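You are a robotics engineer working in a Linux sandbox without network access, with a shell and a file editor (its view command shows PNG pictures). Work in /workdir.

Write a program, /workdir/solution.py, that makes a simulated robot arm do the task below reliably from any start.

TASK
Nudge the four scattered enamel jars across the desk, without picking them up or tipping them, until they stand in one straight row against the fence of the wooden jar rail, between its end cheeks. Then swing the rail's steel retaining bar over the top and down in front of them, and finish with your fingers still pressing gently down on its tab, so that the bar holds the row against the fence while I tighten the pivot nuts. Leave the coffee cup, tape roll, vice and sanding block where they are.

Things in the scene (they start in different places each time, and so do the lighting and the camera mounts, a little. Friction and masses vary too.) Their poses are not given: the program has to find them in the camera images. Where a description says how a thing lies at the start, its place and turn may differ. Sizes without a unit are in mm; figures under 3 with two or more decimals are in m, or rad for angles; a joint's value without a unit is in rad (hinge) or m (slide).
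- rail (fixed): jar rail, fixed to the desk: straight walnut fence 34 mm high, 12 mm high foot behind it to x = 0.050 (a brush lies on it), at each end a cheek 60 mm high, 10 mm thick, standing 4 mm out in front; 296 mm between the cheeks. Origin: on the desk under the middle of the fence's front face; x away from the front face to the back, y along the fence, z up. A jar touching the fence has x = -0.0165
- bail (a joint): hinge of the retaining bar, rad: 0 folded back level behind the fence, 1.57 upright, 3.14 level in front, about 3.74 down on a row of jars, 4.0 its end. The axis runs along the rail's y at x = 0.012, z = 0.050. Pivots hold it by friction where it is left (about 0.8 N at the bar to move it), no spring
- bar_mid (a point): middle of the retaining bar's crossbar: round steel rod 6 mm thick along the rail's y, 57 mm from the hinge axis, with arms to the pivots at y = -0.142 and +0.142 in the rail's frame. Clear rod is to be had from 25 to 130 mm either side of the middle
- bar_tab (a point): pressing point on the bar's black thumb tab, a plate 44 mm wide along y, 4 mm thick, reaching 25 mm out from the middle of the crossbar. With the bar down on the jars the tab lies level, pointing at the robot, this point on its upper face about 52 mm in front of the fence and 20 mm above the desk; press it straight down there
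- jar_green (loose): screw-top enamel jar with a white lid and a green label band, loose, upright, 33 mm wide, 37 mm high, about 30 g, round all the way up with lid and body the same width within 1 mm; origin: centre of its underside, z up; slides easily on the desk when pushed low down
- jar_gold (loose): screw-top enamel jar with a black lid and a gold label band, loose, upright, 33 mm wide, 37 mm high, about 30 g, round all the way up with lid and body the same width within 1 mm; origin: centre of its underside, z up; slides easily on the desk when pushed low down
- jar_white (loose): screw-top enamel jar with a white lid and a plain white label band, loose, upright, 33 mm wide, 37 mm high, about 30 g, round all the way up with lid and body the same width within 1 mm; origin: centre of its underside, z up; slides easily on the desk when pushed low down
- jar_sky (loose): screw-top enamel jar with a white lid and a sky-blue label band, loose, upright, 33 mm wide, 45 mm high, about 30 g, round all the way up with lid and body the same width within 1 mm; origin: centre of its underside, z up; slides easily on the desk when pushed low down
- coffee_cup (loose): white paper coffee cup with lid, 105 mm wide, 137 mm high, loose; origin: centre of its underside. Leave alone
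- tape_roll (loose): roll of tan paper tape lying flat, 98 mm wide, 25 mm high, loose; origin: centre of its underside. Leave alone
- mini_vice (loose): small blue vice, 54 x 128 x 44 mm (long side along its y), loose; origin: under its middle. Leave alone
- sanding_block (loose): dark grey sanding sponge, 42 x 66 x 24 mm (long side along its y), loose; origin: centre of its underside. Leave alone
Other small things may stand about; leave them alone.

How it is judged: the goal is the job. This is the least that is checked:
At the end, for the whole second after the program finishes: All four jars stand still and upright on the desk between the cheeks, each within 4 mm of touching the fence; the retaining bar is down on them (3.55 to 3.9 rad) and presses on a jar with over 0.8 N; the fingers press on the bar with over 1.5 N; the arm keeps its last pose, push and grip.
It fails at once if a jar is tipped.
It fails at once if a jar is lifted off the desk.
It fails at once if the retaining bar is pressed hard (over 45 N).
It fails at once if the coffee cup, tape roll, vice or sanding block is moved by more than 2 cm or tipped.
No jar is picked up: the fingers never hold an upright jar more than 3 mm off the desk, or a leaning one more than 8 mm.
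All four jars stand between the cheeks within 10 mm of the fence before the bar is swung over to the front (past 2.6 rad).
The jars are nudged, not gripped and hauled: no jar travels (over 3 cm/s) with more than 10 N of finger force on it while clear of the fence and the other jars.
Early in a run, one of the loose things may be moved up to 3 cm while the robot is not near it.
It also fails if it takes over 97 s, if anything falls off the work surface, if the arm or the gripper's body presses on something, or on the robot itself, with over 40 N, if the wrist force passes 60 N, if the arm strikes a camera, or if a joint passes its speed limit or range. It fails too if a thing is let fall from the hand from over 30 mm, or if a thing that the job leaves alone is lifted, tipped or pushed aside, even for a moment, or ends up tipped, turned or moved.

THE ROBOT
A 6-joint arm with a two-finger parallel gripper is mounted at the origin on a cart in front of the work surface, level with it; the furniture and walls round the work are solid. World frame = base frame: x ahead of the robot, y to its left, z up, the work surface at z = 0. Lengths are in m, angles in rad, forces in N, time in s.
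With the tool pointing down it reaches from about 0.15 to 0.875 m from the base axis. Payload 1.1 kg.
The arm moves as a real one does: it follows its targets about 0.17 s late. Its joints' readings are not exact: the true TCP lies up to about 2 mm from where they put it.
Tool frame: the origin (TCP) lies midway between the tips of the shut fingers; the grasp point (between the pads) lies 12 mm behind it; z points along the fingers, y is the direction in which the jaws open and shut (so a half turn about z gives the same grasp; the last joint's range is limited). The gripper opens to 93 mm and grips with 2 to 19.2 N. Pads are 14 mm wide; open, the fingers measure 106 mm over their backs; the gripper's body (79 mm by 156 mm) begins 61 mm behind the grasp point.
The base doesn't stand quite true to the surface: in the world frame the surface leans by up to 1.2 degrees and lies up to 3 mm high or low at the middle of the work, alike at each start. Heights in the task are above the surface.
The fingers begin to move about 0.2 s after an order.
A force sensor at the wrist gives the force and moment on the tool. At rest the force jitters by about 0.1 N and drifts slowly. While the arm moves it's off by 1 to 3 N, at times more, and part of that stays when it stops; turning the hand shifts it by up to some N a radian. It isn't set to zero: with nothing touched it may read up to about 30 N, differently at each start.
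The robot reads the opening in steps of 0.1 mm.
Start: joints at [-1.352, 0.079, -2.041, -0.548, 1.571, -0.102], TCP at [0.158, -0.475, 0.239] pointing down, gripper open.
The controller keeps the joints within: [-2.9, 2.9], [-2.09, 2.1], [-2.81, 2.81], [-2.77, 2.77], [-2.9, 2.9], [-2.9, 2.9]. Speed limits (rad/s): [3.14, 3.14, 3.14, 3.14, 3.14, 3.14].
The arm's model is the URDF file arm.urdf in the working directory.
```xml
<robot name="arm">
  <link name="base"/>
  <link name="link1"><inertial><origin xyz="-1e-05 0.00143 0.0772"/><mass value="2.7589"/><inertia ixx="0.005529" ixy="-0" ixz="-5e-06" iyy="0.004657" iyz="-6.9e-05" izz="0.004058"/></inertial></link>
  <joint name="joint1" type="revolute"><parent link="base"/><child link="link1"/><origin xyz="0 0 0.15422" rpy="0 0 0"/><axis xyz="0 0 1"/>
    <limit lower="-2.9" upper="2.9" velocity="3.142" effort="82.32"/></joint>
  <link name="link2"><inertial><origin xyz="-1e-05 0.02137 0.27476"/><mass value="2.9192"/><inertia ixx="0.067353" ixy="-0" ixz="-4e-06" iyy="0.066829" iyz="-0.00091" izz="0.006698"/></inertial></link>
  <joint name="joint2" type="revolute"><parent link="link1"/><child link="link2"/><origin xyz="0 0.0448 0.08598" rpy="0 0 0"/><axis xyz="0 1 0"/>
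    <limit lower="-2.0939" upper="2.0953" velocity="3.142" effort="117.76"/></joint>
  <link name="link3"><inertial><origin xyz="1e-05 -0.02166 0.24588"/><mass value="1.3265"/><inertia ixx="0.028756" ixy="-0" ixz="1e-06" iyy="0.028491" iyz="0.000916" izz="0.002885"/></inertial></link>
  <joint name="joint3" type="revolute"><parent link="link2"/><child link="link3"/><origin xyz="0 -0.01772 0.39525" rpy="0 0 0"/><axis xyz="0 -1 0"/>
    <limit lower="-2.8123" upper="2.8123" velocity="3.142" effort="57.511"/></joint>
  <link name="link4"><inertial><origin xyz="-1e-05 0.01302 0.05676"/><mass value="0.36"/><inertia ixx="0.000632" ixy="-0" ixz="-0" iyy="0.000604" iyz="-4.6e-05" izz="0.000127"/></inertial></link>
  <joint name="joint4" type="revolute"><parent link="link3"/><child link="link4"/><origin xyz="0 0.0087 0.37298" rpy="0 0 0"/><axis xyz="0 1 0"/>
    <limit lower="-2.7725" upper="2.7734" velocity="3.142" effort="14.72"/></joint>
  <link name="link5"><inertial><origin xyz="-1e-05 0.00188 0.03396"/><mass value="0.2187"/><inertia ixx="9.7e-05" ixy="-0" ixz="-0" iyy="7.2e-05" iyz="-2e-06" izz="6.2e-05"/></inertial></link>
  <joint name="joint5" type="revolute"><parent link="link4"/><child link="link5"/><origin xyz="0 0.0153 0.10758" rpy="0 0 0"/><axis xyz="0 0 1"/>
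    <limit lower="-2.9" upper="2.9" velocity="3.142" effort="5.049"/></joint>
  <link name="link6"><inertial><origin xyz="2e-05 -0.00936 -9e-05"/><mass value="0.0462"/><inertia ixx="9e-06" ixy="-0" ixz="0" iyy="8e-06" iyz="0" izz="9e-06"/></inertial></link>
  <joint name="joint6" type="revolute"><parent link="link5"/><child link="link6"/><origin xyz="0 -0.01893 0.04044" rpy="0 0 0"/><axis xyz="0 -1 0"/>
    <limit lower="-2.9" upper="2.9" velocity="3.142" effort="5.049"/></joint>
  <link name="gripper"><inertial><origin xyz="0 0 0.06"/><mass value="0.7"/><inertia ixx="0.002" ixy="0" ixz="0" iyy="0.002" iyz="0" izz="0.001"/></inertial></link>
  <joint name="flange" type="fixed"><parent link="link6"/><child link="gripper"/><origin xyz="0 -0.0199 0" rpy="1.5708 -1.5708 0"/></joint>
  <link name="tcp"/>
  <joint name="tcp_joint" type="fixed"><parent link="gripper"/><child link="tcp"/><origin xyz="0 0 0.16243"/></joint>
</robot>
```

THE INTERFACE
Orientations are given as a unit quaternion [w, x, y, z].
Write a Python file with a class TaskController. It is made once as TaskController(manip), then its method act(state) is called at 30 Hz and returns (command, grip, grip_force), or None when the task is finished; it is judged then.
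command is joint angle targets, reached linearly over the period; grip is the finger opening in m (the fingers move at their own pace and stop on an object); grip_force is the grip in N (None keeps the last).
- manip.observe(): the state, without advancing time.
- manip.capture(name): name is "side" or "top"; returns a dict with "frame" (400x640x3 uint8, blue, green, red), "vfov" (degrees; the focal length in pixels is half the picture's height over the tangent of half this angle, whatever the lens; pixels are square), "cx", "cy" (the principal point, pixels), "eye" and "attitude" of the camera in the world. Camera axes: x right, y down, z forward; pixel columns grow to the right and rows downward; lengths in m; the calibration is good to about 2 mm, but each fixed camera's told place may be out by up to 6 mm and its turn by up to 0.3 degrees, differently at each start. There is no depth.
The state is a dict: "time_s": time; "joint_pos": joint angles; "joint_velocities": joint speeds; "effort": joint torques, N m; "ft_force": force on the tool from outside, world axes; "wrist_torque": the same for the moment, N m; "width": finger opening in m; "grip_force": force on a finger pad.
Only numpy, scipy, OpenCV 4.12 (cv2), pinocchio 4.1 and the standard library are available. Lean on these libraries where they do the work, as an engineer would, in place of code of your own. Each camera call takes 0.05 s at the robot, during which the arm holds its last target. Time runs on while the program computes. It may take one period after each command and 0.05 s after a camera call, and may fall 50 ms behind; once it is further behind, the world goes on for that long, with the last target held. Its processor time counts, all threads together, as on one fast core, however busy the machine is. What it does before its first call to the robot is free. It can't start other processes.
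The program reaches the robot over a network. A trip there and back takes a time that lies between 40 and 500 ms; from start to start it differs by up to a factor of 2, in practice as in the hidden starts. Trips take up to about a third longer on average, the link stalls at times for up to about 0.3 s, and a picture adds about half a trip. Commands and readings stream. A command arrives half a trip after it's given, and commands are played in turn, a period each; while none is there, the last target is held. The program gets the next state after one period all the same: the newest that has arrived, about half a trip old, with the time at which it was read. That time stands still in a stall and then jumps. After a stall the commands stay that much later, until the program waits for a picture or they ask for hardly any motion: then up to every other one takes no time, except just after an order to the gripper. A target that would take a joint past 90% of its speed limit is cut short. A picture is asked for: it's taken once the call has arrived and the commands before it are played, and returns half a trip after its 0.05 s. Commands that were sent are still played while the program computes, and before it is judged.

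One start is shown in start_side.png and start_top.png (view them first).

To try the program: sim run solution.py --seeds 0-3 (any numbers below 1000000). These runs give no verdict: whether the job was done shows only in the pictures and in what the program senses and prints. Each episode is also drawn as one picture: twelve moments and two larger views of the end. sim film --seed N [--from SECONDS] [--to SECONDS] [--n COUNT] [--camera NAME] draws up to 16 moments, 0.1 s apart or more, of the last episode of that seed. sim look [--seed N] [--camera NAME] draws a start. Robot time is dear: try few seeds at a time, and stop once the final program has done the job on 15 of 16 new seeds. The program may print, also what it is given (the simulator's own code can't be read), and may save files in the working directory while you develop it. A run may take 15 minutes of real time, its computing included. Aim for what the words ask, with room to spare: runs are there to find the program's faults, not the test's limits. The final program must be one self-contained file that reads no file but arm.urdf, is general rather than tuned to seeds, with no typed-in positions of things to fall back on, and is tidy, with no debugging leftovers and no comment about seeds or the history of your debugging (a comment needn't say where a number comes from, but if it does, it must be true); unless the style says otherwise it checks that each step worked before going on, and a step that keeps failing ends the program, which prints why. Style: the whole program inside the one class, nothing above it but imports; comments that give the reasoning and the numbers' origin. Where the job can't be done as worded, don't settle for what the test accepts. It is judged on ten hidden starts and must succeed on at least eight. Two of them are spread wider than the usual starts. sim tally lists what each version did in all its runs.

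View /workdir/start_side.png

View /workdir/start_top.png

```bash
cd /workdir; ls -la; sim --help; cat arm.urdf | head -5; nproc; python3 -V
```

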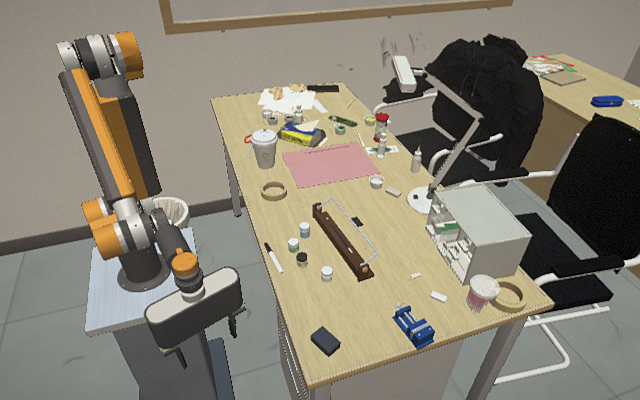

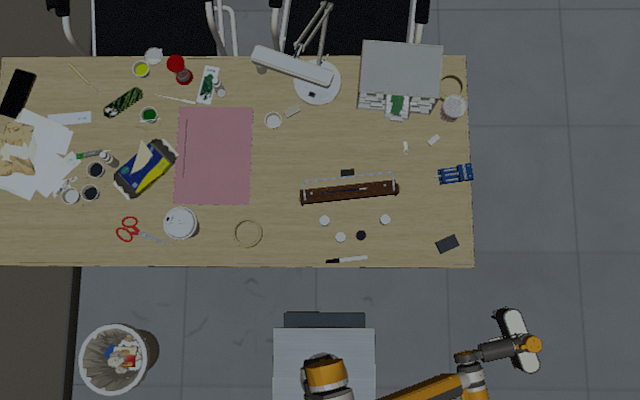

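```text
total 816
drwxr-xr-x  3 agent agent   4096 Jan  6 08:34 .
drwxr-xr-x 23 root  root    4096 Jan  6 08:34 ..
-rw-r--r--  1 agent agent   3030 Jan  1  1970 arm.urdf
drwxr-xr-x  2 agent agent   4096 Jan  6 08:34 pics
-rw-r--r--  1 agent agent 447210 Jan  1  1970 start_side.png
-rw-r--r--  1 agent agent 365355 Jan  1  1970 start_top.png
usage: sim [-h] {run,look,film,tally} ...

positional arguments:
  {run,look,film,tally}

options:
  -h, --help            show this help message and exit
<robot name="arm">
  <link name="base"/>
  <link name="link1"><inertial><origin xyz="-1e-05 0.00143 0.0772"/><mass value="2.7589"/><inertia ixx="0.005529" ixy="-0" ixz="-5e-06" iyy="0.004657" iyz="-6.9e-05" izz="0.004058"/></inertial></link>
  <joint name="joint1" type="revolute"><parent link="base"/><child link="link1"/><origin xyz="0 0 0.15422" rpy="0 0 0"/><axis xyz="0 0 1"/>
    <limit lower="-2.9" upper="2.9" velocity="3.142" effort="82.32"/></joint>
4
Python 3.13.15
```

```bash
cd /workdir; sim run --help; sim look --help; sim film --help; sim tally --help; ls pics; python3 -c "
import cv2
for n in ['side','top']:
    im=cv2.imread(f'start_{n}.png');print(im.shape)
im=cv2.imread('start_top.png')[150:280,280:430];cv2.imwrite('/tmp/a.png',cv2.resize(im,None,fx=7,fy=7,interpolation=cv2.INTER_CUBIC))
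im=cv2.imread('start_side.png')[180:300,250:400];cv2.imwrite('/tmp/b.png',cv2.resize(im,None,fx=7,fy=7,interpolation=cv2.INTER_CUBIC))
"; pip list 2>/dev/null
```

View /tmp/a.png

View /tmp/b.png

```text
usage: sim run [-h] [--seeds SEEDS] [--film] program

positional arguments:
  program

options:
  -h, --help     show this help message and exit
  --seeds SEEDS
  --film
usage: sim look [-h] [--seed SEED] [--camera CAMERA]

options:
  -h, --help       show this help message and exit
  --seed SEED
  --camera CAMERA
usage: sim film [-h] [--seed SEED] [--from START] [--to STOP] [--n N]
                [--camera CAMERA]

options:
  -h, --help       show this help message and exit
  --seed SEED
  --from START
  --to STOP
  --n N
  --camera CAMERA
usage: sim tally [-h] [program]

positional arguments:
  program

options:
  -h, --help  show this help message and exit
(400, 640, 3)
(400, 640, 3)
```

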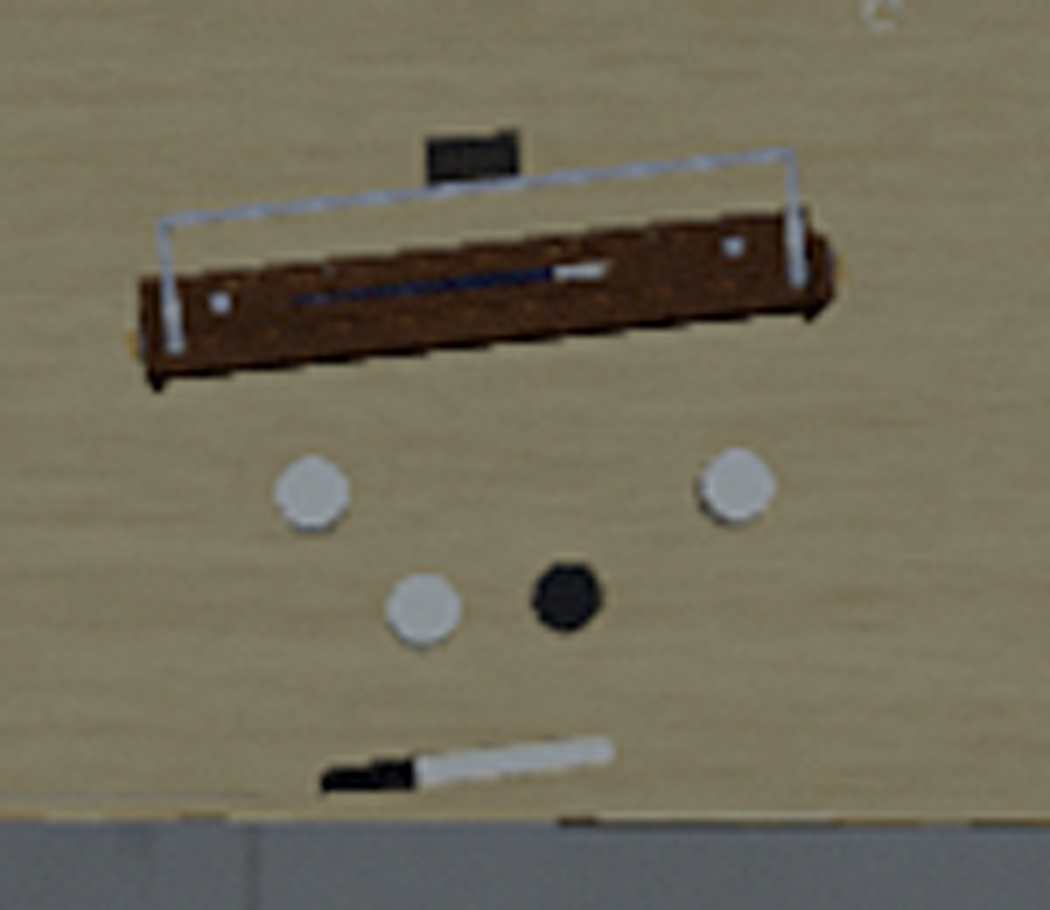

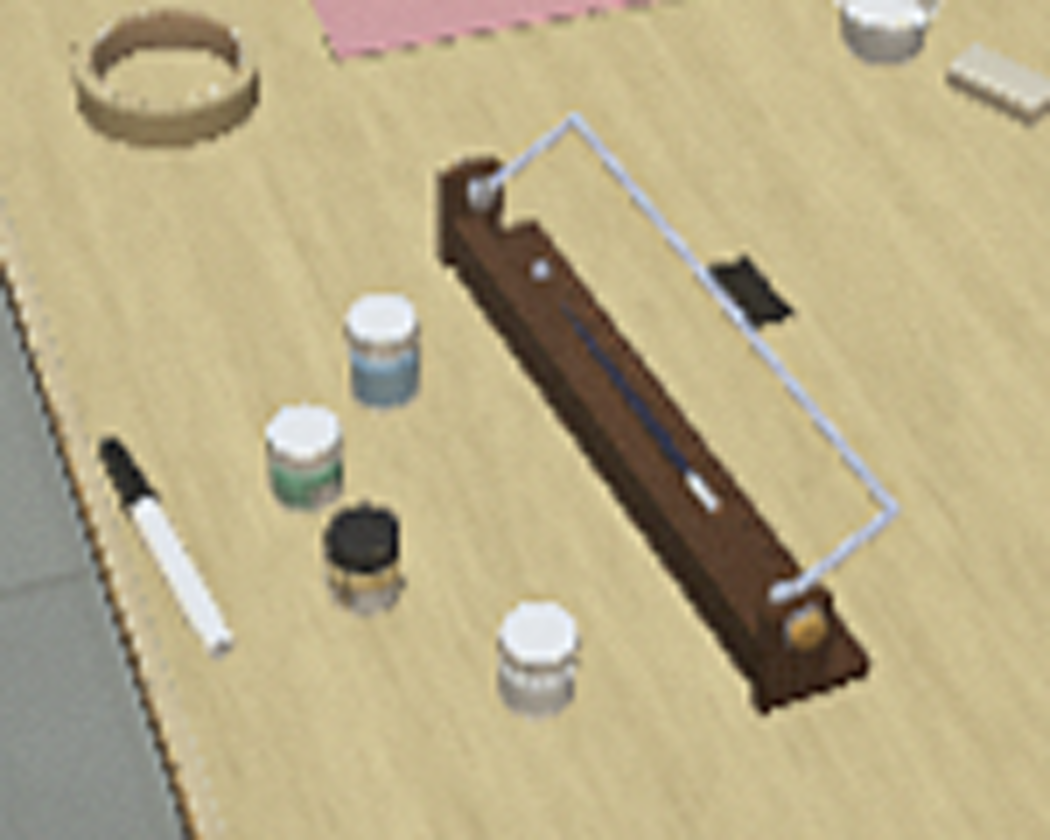

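```bash
cd /workdir; for s in 0 1 2; do sim look --seed $s; done; sim look --seed 3 --camera top; ls -la pics
```

```text
picture: /workdir/pics/look_1.png
picture: /workdir/pics/look_2.png
picture: /workdir/pics/look_3.png
picture: /workdir/pics/look_4.png
total 1712
drwxr-xr-x 2 agent agent   4096 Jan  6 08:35 .
drwxr-xr-x 3 agent agent   4096 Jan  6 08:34 ..
-rw-r--r-- 1 agent agent 454934 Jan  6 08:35 look_1.png
-rw-r--r-- 1 agent agent 454957 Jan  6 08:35 look_2.png
-rw-r--r-- 1 agent agent 457035 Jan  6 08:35 look_3.png
-rw-r--r-- 1 agent agent 367634 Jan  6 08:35 look_4.png
```

```bash
cd /workdir; mkdir -p dev/looks; for s in $(seq 0 23); do for c in top side; do p=$(sim look --seed $s --camera $c | awk '{print $2}'); mv $p dev/looks/${c}_$s.png; done; done; python3 -c "
import cv2,numpy as np
ims=[cv2.imread(f'dev/looks/top_{s}.png')[110:290,200:500] for s in range(24)]
M=np.vstack([np.hstack(ims[i*4:i*4+4]) for i in range(6)])
cv2.imwrite('/tmp/a.png',cv2.resize(M,None,fx=1.5,fy=1.5,interpolation=cv2.INTER_CUBIC))
ims=[cv2.imread(f'dev/looks/side_{s}.png')[150:330,200:460] for s in range(24)]
M=np.vstack([np.hstack(ims[i*4:i*4+4]) for i in range(6)])
cv2.imwrite('/tmp/b.png',cv2.resize(M,None,fx=1.5,fy=1.5,interpolation=cv2.INTER_CUBIC))
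"
```

View /tmp/a.png

View /tmp/b.png

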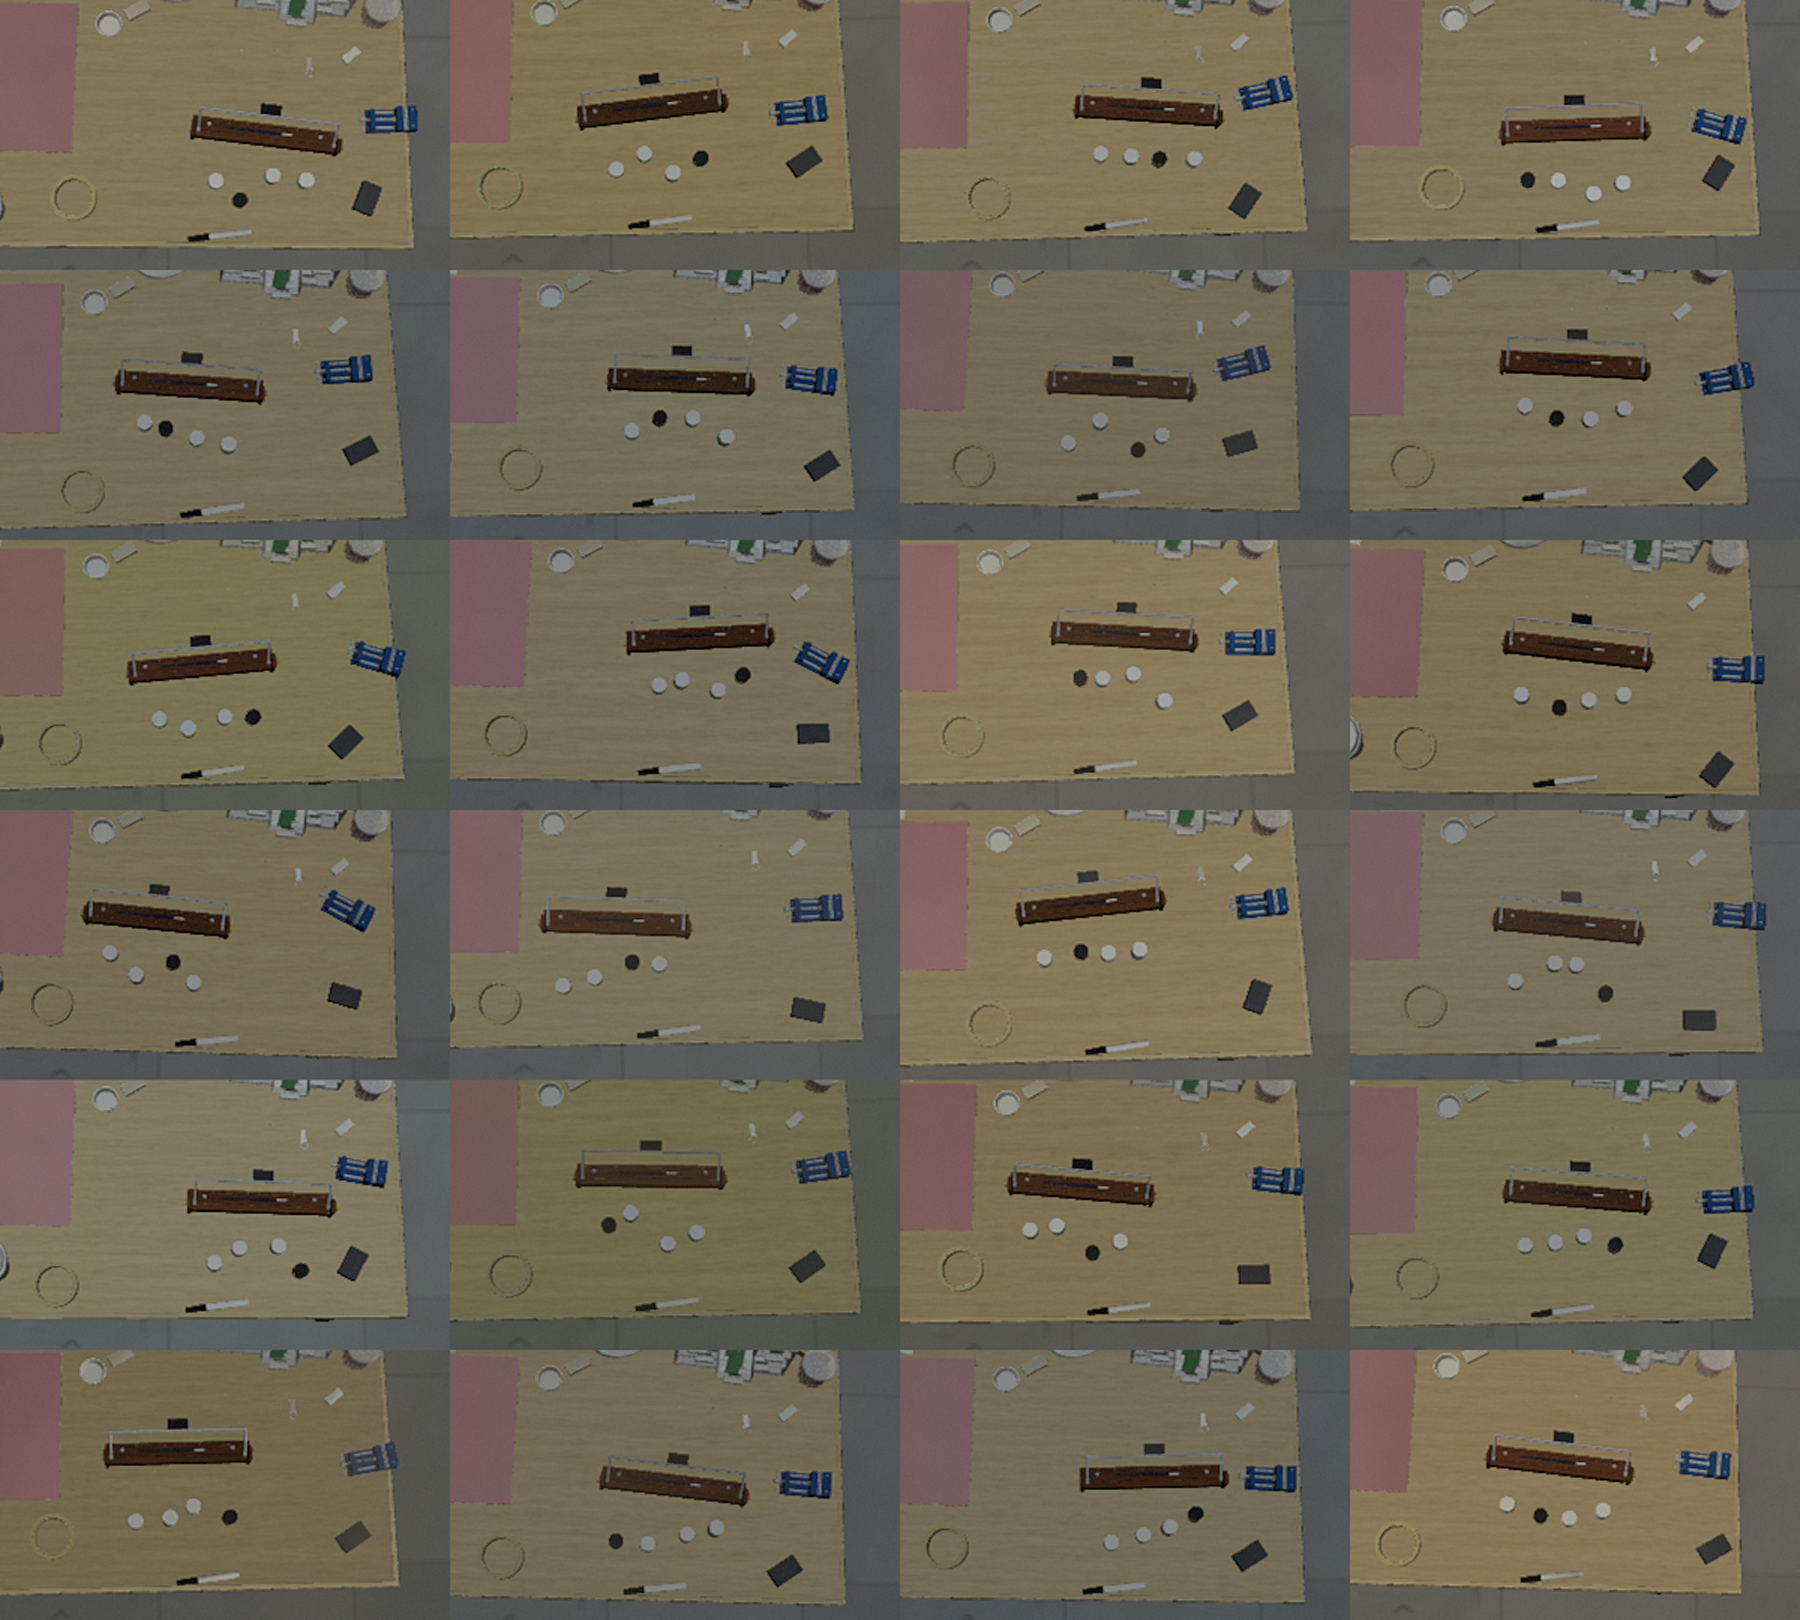

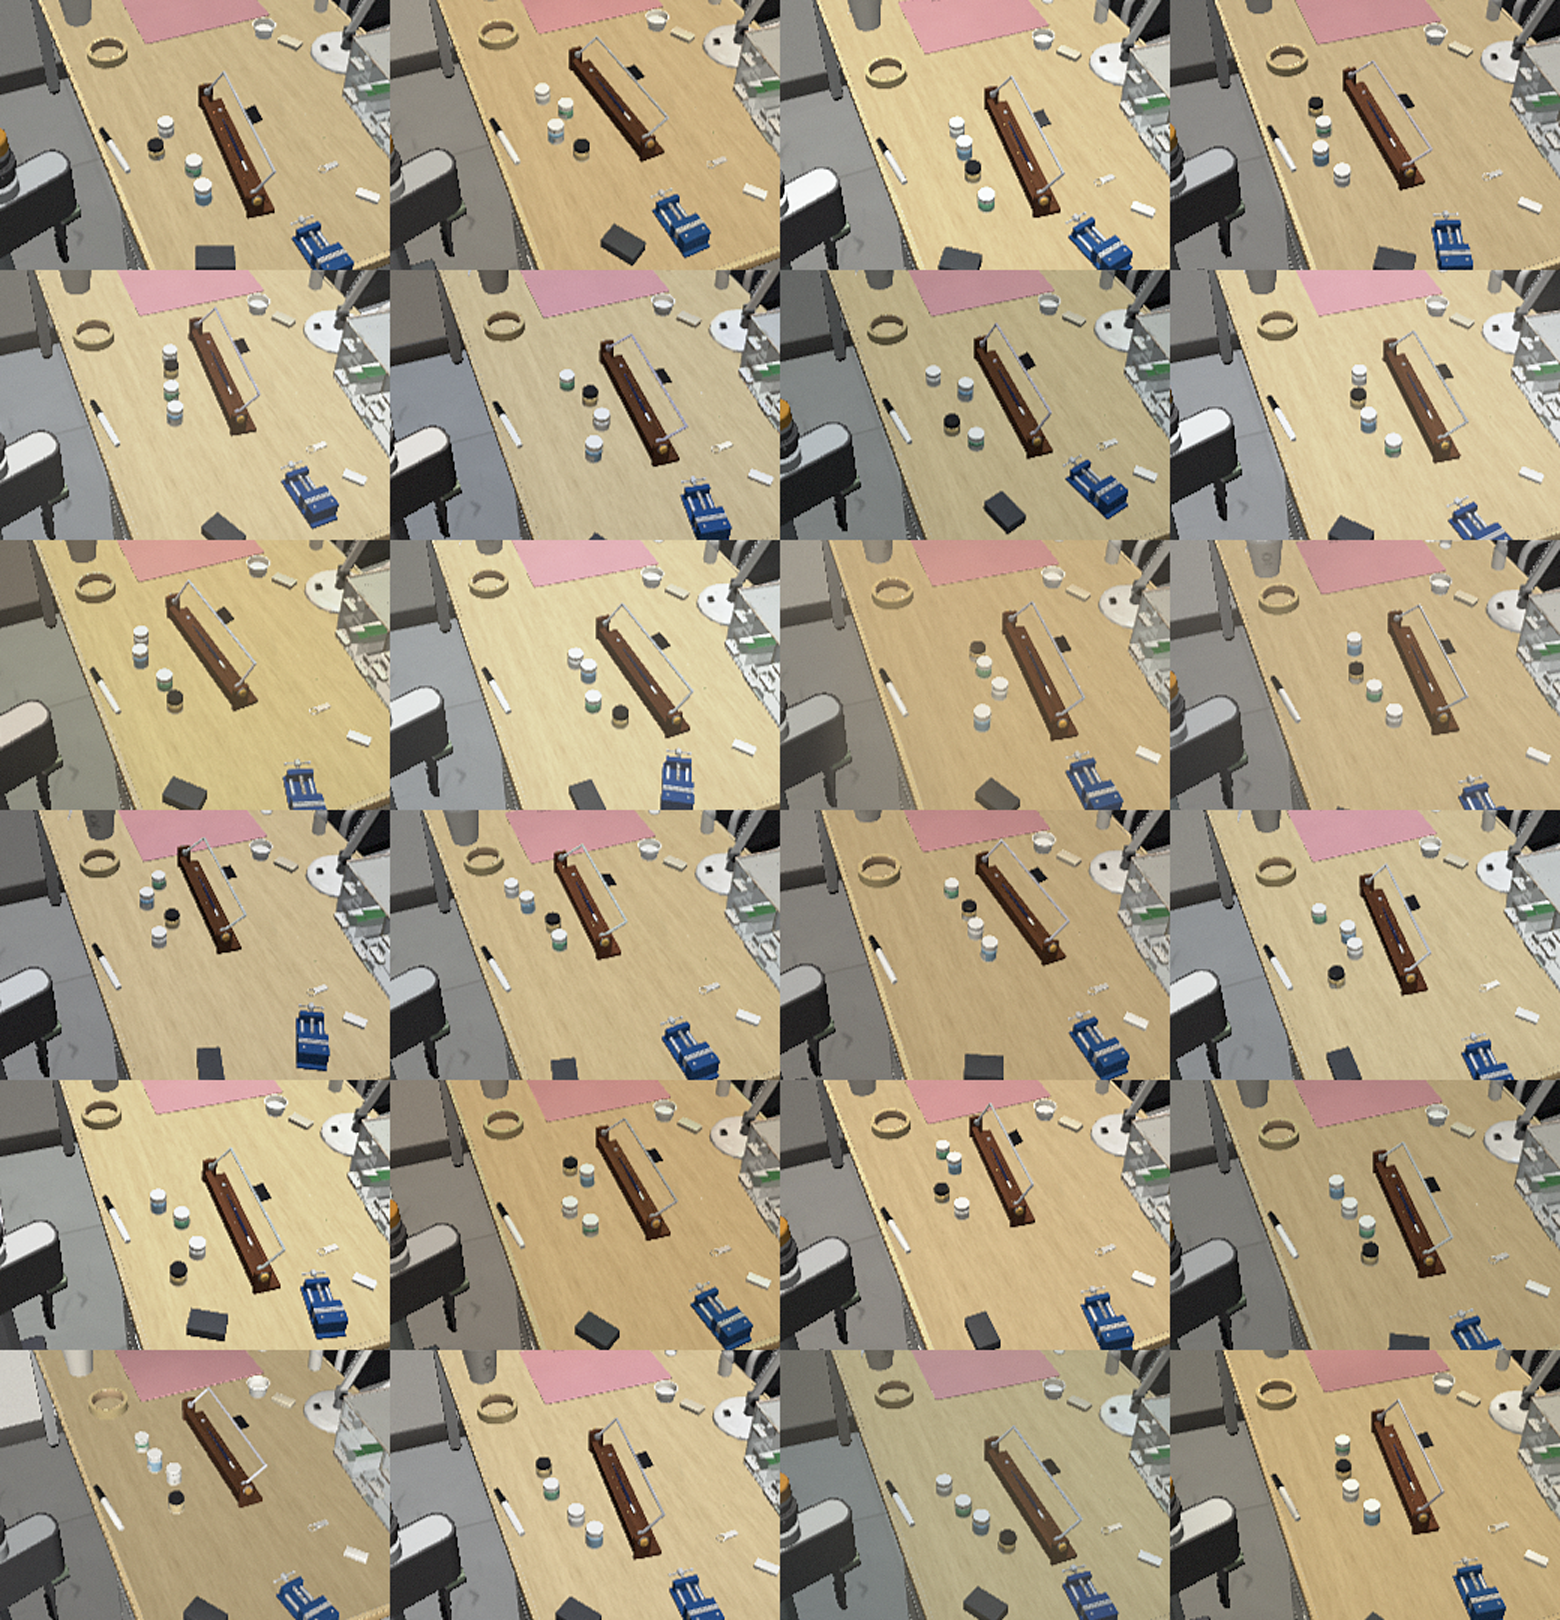

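```bash
cd /workdir; mkdir -p dev/data; cat > dev/grab.py <<'E'
import pickle, time, numpy as np
class TaskController:
    def __init__(s, m):
        s.m=m
    def act(s, st):
        out={'st':st}
        for n in ('top','side','top'):
            t0=s.m.observe()['time_s']; c=s.m.capture(n); t1=s.m.observe()['time_s']
            out[n if n not in out else n+'2']=c
            print(n, round(t0,3), round(t1,3), {k:np.round(v,4) for k,v in c.items() if k!='frame'})
        print(st)
        pickle.dump(out,open(f'/workdir/dev/data/g_{time.time_ns()}.pkl','wb'))
        return None
E
time sim run dev/grab.py --seeds 0-3; ls dev/data
```

```text
seed 0: ran (2.33 s)
  peaks (forces smoothed over 0.04 s; joint_speed as a share of its limit): {'wrist_N': 0.04, 'joint_speed': 0.0}
  printed:
    top 0.0 0.233 {'vfov': np.float64(41.2799), 'cx': np.float64(315.0443), 'cy': np.float64(200.8338), 'eye': array([ 2.7120e-01, -4.0000e-04,  1.6947e+00]), 'attitude': array([-0.0696,  0.7046, -0.7038,  0.058 ])}
    side 0.233 0.583 {'vfov': np.float64(50.5002), 'cx': np.float64(323.6821), 'cy': np.float64(198.9027), 'eye': array([ 0.1823, -0.9639,  0.898 ]), 'attitude': array([-0.432 ,  0.8816, -0.1762,  0.0709])}
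    top 0.583 0.933 {'vfov': np.float64(41.2799), 'cx': np.float64(315.0443), 'cy': np.float64(200.8338), 'eye': array([ 2.7120e-01, -4.0000e-04,  1.6947e+00]), 'attitude': array([-0.0696,  0.7046, -0.7038,  0.058 ])}
    {'time_s': 0.0, 'joint_pos': array([-1.35229662,  0.0789509 , -2.04171174, -0.54761367,  1.57080735,
           -0.10230489]), 'joint_velocities': array([ 0.00127739, -0.00452565, -0.00274125, -0.00076858, -0.00210818,
            0.00010131]), 'effort': array([ -0.0202128 , -12.01457616,   8.59818892,  -1.74207627,
            -0.01827456,   0.02719766]), 'ft_force': array([  3.87767778,   7.53510945, -12.62655233]), 'wrist_torque': array([ 0.25171398, -0.01352527,  0.07023064]), 'grip_force': 0.0, 'width': 0.093086}
seed 1: ran (1.97 s)
  peaks (forces smoothed over 0.04 s; joint_speed as a share of its limit): {'wrist_N': 0.04, 'joint_speed': 0.0}
  printed:
    top 0.0 0.167 {'vfov': np.float64(41.2799), 'cx': np.float64(315.0443), 'cy': np.float64(200.8338), 'eye': array([ 0.271, -0.011,  1.69 ]), 'attitude': array([ 0.0621, -0.6976,  0.712 , -0.0514])}
    side 0.167 0.392 {'vfov': np.float64(50.5002), 'cx': np.float64(323.6821), 'cy': np.float64(198.9027), 'eye': array([ 0.2   , -0.9594,  0.9212]), 'attitude': array([-0.4174,  0.8905, -0.1672,  0.0693])}
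    top 0.392 0.608 {'vfov': np.float64(41.2799), 'cx': np.float64(315.0443), 'cy': np.float64(200.8338), 'eye': array([ 0.271, -0.011,  1.69 ]), 'attitude': array([ 0.0621, -0.6976,  0.712 , -0.0514])}
    {'time_s': 0.0, 'joint_pos': array([-1.35229425,  0.07895307, -2.04171504, -0.54761603,  1.57080801,
           -0.10229862]), 'joint_velocities': array([-0.00035707, -0.00337347, -0.00239265,  0.00011675,  0.00244002,
            0.00216363]), 'effort': array([-5.42374820e-03, -1.21040055e+01,  8.63194268e+00, -1.73194829e+00,
            5.70871749e-02,  6.34268048e-02]), 'ft_force': array([ 1.1448159 , -7.12482315, -3.25434574]), 'wrist_torque': array([0.02719717, 0.00227596, 0.01863979]), 'grip_force': 0.0, 'width': 0.093086}
seed 2: ran (2.27 s)
  peaks (forces smoothed over 0.04 s; joint_speed as a share of its limit): {'wrist_N': 0.04, 'joint_speed': 0.0}
  printed:
    top 0.0 0.225 {'vfov': np.float64(41.2799), 'cx': np.float64(315.0443), 'cy': np.float64(200.8338), 'eye': array([ 0.2573, -0.0191,  1.7187]), 'attitude': array([ 0.0708, -0.6932,  0.7152, -0.0542])}
    side 0.225 0.55 {'vfov': np.float64(50.5002), 'cx': np.float64(323.6821), 'cy': np.float64(198.9027), 'eye': array([ 0.205 , -0.9643,  0.9162]), 'attitude': array([-0.4362,  0.8812, -0.1677,  0.0707])}
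    top 0.55 0.867 {'vfov': np.float64(41.2799), 'cx': np.float64(315.0443), 'cy': np.float64(200.8338), 'eye': array([ 0.2573, -0.0191,  1.7187]), 'attitude': array([ 0.0708, -0.6932,  0.7152, -0.0542])}
    {'time_s': 0.0, 'joint_pos': array([-1.35229106,  0.07895315, -2.04171352, -0.54761389,  1.57080544,
           -0.10229672]), 'joint_velocities': array([-0.00065182, -0.00484916,  0.00112872,  0.0010679 ,  0.00129476,
           -0.00163664]), 'effort': array([-1.99678072e-02, -1.21641209e+01,  8.59552376e+00, -1.74343582e+00,
           -1.20863494e-02, -4.92072885e-02]), 'ft_force': array([ -0.28918893,  -2.76319431, -10.82016649]), 'wrist_torque': array([ 0.05960573, -0.16211712,  0.04119213]), 'grip_force': 0.0, 'width': 0.093086}
seed 3: ran (2.03 s)
  peaks (forces smoothed over 0.04 s; joint_speed as a share of its limit): {'wrist_N': 0.04, 'joint_speed': 0.0}
  printed:
    top 0.0 0.183 {'vfov': np.float64(41.2799), 'cx': np.float64(315.0443), 'cy': np.float64(200.8338), 'eye': array([ 0.2726, -0.0194,  1.7136]), 'attitude': array([ 0.0661, -0.6996,  0.7096, -0.0514])}
    side 0.183 0.425 {'vfov': np.float64(50.5002), 'cx': np.float64(323.6821), 'cy': np.float64(198.9027), 'eye': array([ 0.182 , -0.9667,  0.9129]), 'attitude': array([-0.4272,  0.8868, -0.1548,  0.0838])}
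    top 0.425 0.667 {'vfov': np.float64(41.2799), 'cx': np.float64(315.0443), 'cy': np.float64(200.8338), 'eye': array([ 0.2726, -0.0194,  1.7136]), 'attitude': array([ 0.0661, -0.6996,  0.7096, -0.0514])}
    {'time_s': 0.0, 'joint_pos': array([-1.35229336,  0.07895273, -2.04171589, -0.54761416,  1.5708112 ,
           -0.10229987]), 'joint_velocities': array([-0.00104106, -0.00260918, -0.00011565,  0.0015384 , -0.00060432,
           -0.00108159]), 'effort': array([-7.70475419e-02, -1.22651207e+01,  8.58015959e+00, -1.66692400e+00,
            2.00957130e-02, -9.86174953e-03]), 'ft_force': array([ 3.53879236, -0.04595721,  0.26850653]), 'wrist_torque': array([-0.01024435, -0.04431883,  0.03467729]), 'grip_force': 0.0, 'width': 0.093086}
4 run
g_1799224686714700685.pkl
g_1799224686777436309.pkl
g_1799224687055687588.pkl
g_1799224687753661998.pkl

real	0m4.913s
user	0m0.035s
sys	0m0.000s
```

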